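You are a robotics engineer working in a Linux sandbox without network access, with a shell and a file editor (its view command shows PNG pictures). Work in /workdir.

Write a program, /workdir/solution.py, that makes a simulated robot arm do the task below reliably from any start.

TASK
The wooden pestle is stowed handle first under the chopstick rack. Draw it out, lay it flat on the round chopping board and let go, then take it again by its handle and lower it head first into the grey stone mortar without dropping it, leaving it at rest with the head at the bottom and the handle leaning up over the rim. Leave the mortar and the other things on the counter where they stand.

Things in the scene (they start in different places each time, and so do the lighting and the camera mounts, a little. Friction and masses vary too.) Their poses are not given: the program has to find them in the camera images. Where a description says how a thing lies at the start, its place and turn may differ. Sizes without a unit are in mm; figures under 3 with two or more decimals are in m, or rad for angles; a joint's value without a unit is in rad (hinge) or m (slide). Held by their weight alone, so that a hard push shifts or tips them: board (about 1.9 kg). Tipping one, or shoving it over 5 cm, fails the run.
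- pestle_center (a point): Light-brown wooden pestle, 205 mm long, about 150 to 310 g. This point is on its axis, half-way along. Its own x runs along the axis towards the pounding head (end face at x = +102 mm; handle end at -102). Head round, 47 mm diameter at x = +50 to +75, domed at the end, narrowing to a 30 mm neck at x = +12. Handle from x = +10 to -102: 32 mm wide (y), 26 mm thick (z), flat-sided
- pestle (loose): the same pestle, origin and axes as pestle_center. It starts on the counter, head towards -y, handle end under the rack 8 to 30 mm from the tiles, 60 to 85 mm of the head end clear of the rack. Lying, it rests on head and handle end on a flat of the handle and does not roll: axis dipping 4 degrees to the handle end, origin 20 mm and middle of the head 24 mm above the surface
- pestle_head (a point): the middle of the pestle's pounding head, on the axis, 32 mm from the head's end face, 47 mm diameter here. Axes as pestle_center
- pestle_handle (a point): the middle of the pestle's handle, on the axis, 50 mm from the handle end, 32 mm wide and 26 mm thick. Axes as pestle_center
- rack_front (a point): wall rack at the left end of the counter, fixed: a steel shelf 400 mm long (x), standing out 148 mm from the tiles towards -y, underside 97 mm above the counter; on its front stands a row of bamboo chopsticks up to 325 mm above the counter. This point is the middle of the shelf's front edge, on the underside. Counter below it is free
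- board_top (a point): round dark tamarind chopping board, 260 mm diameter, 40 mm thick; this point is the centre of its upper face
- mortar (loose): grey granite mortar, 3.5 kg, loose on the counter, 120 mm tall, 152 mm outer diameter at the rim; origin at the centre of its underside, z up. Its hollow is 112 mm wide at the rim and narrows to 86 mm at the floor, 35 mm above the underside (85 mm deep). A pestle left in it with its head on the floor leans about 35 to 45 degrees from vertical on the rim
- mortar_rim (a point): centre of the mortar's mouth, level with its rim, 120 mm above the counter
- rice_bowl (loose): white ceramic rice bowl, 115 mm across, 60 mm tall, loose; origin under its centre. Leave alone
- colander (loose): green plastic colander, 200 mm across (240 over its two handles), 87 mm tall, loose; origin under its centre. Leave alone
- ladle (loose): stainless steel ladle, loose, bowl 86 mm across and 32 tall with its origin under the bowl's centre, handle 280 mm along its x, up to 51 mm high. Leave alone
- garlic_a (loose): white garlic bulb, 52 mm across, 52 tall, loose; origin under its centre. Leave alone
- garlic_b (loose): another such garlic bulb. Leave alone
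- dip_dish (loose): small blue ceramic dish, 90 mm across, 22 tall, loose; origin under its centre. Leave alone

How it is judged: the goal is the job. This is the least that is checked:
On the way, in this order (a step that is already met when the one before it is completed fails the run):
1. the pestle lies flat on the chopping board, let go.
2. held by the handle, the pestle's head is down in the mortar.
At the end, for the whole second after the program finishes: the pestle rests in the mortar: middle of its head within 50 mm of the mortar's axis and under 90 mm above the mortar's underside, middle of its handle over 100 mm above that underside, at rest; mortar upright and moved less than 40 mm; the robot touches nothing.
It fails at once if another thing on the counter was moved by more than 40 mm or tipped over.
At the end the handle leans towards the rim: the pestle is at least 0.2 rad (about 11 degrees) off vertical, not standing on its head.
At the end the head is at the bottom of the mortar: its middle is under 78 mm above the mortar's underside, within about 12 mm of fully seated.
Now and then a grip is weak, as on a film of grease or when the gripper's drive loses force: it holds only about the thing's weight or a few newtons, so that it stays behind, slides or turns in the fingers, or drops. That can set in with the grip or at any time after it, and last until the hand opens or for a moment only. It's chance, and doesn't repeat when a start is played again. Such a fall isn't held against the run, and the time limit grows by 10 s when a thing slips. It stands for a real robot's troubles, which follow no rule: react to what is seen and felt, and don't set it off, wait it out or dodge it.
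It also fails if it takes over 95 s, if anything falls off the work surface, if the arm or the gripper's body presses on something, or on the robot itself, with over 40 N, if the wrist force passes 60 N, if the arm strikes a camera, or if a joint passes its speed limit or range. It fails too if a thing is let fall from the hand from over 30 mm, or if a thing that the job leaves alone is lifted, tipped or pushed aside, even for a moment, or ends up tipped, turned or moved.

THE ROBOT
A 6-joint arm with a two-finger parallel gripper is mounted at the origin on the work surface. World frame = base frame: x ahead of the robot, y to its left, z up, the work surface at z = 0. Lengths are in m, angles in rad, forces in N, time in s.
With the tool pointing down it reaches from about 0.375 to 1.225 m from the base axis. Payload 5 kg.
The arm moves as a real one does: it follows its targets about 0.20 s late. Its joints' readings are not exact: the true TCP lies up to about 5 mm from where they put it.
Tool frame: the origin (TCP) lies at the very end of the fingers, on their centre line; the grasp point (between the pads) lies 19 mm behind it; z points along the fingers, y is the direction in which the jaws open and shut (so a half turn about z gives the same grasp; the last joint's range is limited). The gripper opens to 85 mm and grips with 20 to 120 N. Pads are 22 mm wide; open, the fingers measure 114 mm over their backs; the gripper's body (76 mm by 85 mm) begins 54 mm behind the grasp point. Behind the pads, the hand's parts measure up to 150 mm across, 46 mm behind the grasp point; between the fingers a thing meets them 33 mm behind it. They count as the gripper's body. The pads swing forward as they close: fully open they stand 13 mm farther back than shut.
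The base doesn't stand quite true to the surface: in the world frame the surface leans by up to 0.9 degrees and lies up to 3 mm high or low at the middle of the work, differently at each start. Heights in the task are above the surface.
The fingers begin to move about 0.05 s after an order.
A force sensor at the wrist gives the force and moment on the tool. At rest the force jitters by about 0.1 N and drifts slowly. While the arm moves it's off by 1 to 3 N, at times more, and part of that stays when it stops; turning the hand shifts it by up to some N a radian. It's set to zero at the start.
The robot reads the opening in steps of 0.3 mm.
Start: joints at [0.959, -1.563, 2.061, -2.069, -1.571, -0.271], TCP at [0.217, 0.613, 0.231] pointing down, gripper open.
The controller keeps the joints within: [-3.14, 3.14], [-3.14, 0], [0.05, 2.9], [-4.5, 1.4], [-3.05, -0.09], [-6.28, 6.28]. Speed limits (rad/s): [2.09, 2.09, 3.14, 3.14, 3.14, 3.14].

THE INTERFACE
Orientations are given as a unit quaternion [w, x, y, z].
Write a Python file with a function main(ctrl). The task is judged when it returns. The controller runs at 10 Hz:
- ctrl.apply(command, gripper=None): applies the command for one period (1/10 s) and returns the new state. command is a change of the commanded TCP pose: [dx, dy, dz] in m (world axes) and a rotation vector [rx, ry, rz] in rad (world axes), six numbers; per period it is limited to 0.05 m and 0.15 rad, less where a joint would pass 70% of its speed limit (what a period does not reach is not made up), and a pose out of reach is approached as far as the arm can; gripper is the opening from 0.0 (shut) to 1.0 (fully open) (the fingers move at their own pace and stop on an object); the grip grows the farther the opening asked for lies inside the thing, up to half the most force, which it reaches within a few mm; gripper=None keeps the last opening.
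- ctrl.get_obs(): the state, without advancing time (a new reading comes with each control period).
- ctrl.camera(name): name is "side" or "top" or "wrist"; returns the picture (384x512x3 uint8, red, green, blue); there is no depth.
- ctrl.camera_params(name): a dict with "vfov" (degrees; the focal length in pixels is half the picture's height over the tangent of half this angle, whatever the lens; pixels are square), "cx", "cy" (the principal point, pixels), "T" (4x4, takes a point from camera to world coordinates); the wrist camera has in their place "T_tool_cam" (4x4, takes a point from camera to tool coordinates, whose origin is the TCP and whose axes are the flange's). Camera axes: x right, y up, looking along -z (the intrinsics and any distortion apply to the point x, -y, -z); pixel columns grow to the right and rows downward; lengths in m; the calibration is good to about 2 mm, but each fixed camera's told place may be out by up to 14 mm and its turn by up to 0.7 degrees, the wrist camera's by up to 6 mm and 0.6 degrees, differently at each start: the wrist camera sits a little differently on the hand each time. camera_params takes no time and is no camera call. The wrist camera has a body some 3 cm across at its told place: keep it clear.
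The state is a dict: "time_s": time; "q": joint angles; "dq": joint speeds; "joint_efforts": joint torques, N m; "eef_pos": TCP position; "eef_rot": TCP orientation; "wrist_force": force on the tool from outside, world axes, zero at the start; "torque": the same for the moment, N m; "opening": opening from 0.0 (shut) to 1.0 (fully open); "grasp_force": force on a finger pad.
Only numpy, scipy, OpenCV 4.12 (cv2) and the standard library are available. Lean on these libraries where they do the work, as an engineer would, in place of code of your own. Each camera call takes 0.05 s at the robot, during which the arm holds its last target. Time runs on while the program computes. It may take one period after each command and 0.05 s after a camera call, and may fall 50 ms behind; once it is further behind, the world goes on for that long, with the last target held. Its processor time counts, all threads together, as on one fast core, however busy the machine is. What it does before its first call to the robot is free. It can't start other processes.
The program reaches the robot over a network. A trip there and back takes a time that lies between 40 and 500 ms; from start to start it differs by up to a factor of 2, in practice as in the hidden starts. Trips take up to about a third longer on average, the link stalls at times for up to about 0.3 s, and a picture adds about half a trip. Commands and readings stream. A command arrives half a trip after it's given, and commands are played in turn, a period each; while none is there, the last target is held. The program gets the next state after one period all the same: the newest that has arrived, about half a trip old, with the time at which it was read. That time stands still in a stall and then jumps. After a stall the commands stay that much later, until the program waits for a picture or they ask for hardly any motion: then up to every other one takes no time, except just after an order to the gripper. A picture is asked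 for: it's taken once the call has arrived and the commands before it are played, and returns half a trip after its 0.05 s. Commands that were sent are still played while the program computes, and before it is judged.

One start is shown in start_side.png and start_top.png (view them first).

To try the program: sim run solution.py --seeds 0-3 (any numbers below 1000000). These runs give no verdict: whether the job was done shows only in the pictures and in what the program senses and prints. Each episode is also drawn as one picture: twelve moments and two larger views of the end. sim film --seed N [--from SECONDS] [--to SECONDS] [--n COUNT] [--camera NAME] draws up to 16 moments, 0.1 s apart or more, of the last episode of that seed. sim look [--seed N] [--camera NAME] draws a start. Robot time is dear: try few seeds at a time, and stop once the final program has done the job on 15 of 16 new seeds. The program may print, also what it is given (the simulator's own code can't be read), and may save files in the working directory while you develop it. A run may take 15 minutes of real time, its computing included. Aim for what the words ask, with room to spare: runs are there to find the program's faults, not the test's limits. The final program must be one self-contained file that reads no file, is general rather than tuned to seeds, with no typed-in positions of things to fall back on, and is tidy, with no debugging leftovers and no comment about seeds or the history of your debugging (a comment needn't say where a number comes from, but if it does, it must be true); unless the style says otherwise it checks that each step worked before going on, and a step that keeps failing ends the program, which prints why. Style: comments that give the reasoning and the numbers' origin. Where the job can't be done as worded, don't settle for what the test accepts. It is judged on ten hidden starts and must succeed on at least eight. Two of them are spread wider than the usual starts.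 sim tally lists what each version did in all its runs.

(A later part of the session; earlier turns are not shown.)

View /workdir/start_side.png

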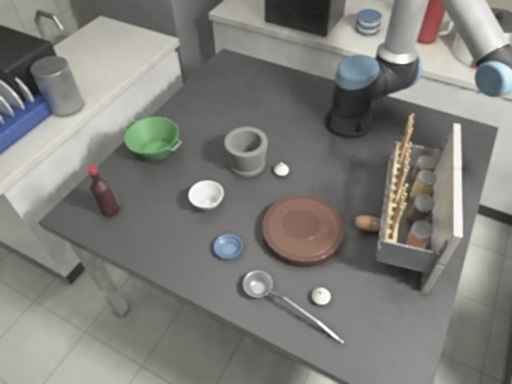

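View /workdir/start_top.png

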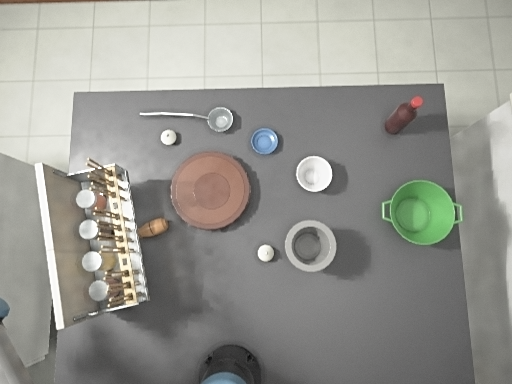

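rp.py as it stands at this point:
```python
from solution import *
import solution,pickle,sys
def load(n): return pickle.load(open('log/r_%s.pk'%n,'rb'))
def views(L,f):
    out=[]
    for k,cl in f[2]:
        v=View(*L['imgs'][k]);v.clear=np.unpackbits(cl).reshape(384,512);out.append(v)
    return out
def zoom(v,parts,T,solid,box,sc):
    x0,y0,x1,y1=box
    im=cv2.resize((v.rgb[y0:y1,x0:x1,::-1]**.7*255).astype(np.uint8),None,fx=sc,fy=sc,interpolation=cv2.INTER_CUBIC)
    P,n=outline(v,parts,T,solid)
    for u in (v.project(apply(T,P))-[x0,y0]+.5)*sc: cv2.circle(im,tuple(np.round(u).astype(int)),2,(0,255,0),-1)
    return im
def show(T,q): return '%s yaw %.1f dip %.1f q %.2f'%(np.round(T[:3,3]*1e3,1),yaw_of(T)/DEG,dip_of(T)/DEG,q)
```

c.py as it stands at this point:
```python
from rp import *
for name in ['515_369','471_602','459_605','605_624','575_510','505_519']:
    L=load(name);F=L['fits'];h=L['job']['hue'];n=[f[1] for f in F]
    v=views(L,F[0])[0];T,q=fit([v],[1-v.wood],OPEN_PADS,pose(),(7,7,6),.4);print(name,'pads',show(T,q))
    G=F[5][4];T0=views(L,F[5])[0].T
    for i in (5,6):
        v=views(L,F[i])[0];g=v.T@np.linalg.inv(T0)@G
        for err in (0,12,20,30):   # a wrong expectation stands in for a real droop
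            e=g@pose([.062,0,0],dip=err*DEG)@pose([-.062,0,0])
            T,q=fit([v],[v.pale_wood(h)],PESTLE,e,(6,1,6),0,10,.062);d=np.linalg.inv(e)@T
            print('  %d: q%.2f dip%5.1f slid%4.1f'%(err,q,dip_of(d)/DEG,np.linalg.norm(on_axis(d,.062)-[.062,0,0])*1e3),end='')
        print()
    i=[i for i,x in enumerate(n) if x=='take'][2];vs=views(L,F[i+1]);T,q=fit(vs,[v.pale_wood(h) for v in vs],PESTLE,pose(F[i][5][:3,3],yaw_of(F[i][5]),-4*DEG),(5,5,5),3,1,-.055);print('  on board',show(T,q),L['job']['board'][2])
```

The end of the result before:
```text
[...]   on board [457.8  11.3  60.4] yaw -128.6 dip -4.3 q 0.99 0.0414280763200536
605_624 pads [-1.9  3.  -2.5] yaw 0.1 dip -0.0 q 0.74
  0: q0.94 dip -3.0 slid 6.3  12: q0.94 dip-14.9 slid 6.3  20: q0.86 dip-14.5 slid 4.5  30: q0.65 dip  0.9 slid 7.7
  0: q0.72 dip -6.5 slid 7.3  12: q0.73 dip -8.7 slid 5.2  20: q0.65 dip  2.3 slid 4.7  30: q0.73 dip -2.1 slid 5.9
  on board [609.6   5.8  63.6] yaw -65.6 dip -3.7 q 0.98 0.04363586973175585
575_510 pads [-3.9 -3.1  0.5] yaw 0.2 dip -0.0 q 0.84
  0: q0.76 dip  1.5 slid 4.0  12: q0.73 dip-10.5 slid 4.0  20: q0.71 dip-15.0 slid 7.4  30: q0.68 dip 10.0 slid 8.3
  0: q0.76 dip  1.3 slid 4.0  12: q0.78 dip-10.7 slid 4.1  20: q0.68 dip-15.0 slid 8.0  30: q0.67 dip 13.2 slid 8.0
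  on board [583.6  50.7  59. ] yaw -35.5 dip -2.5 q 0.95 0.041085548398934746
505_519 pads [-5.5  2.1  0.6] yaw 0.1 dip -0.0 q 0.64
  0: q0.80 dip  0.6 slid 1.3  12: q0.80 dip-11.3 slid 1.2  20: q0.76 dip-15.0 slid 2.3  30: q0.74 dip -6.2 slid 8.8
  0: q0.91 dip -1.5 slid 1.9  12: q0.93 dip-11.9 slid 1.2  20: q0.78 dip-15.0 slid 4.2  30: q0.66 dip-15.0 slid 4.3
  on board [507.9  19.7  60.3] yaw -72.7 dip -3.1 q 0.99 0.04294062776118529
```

```bash
cd /workdir; cat > c.py <<'E'
from rp import *
ims=[]
for name in ['515_369','471_602','459_605','605_624','575_510','505_519']:
    L=load(name);F=L['fits']
    v=views(L,F[0])[0];R=[]
    for k in range(8):
        solution.TRIALS=2*qmc.Sobol(5,seed=k).random(1024)-1
        T,q=fit([v],[1-v.wood],OPEN_PADS,pose(),(7,7,6),.4);R.append(np.r_[T[:3,3]*1e3,q])
    print(name,np.round(np.mean(R,0),2),np.round(np.ptp(R,axis=0),2))
    ims.append(zoom(v,OPEN_PADS,T,True,(180,220,430,340),4))
cv2.imwrite('m1.png',np.vstack([np.hstack(ims[i:i+2]) for i in (0,2,4)]))
E
python3 c.py
```

View /workdir/m1.png

```text
515_369 [-0.59  1.28 -0.93  0.63] [1.01 0.11 0.12 0.1 ]
471_602 [-0.61  1.17  4.09  0.6 ] [0.12 0.16 0.37 0.05]
459_605 [2.04 2.47 3.25 0.75] [0.16 0.33 1.08 0.12]
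605_624 [-1.94  3.01 -2.73  0.71] [0.1  0.23 1.71 0.09]
575_510 [-3.53 -2.88 -0.65  0.72] [1.57 0.38 1.62 0.23]
505_519 [-5.58  2.12  0.61  0.63] [0.78 0.1  0.13 0.04]
```

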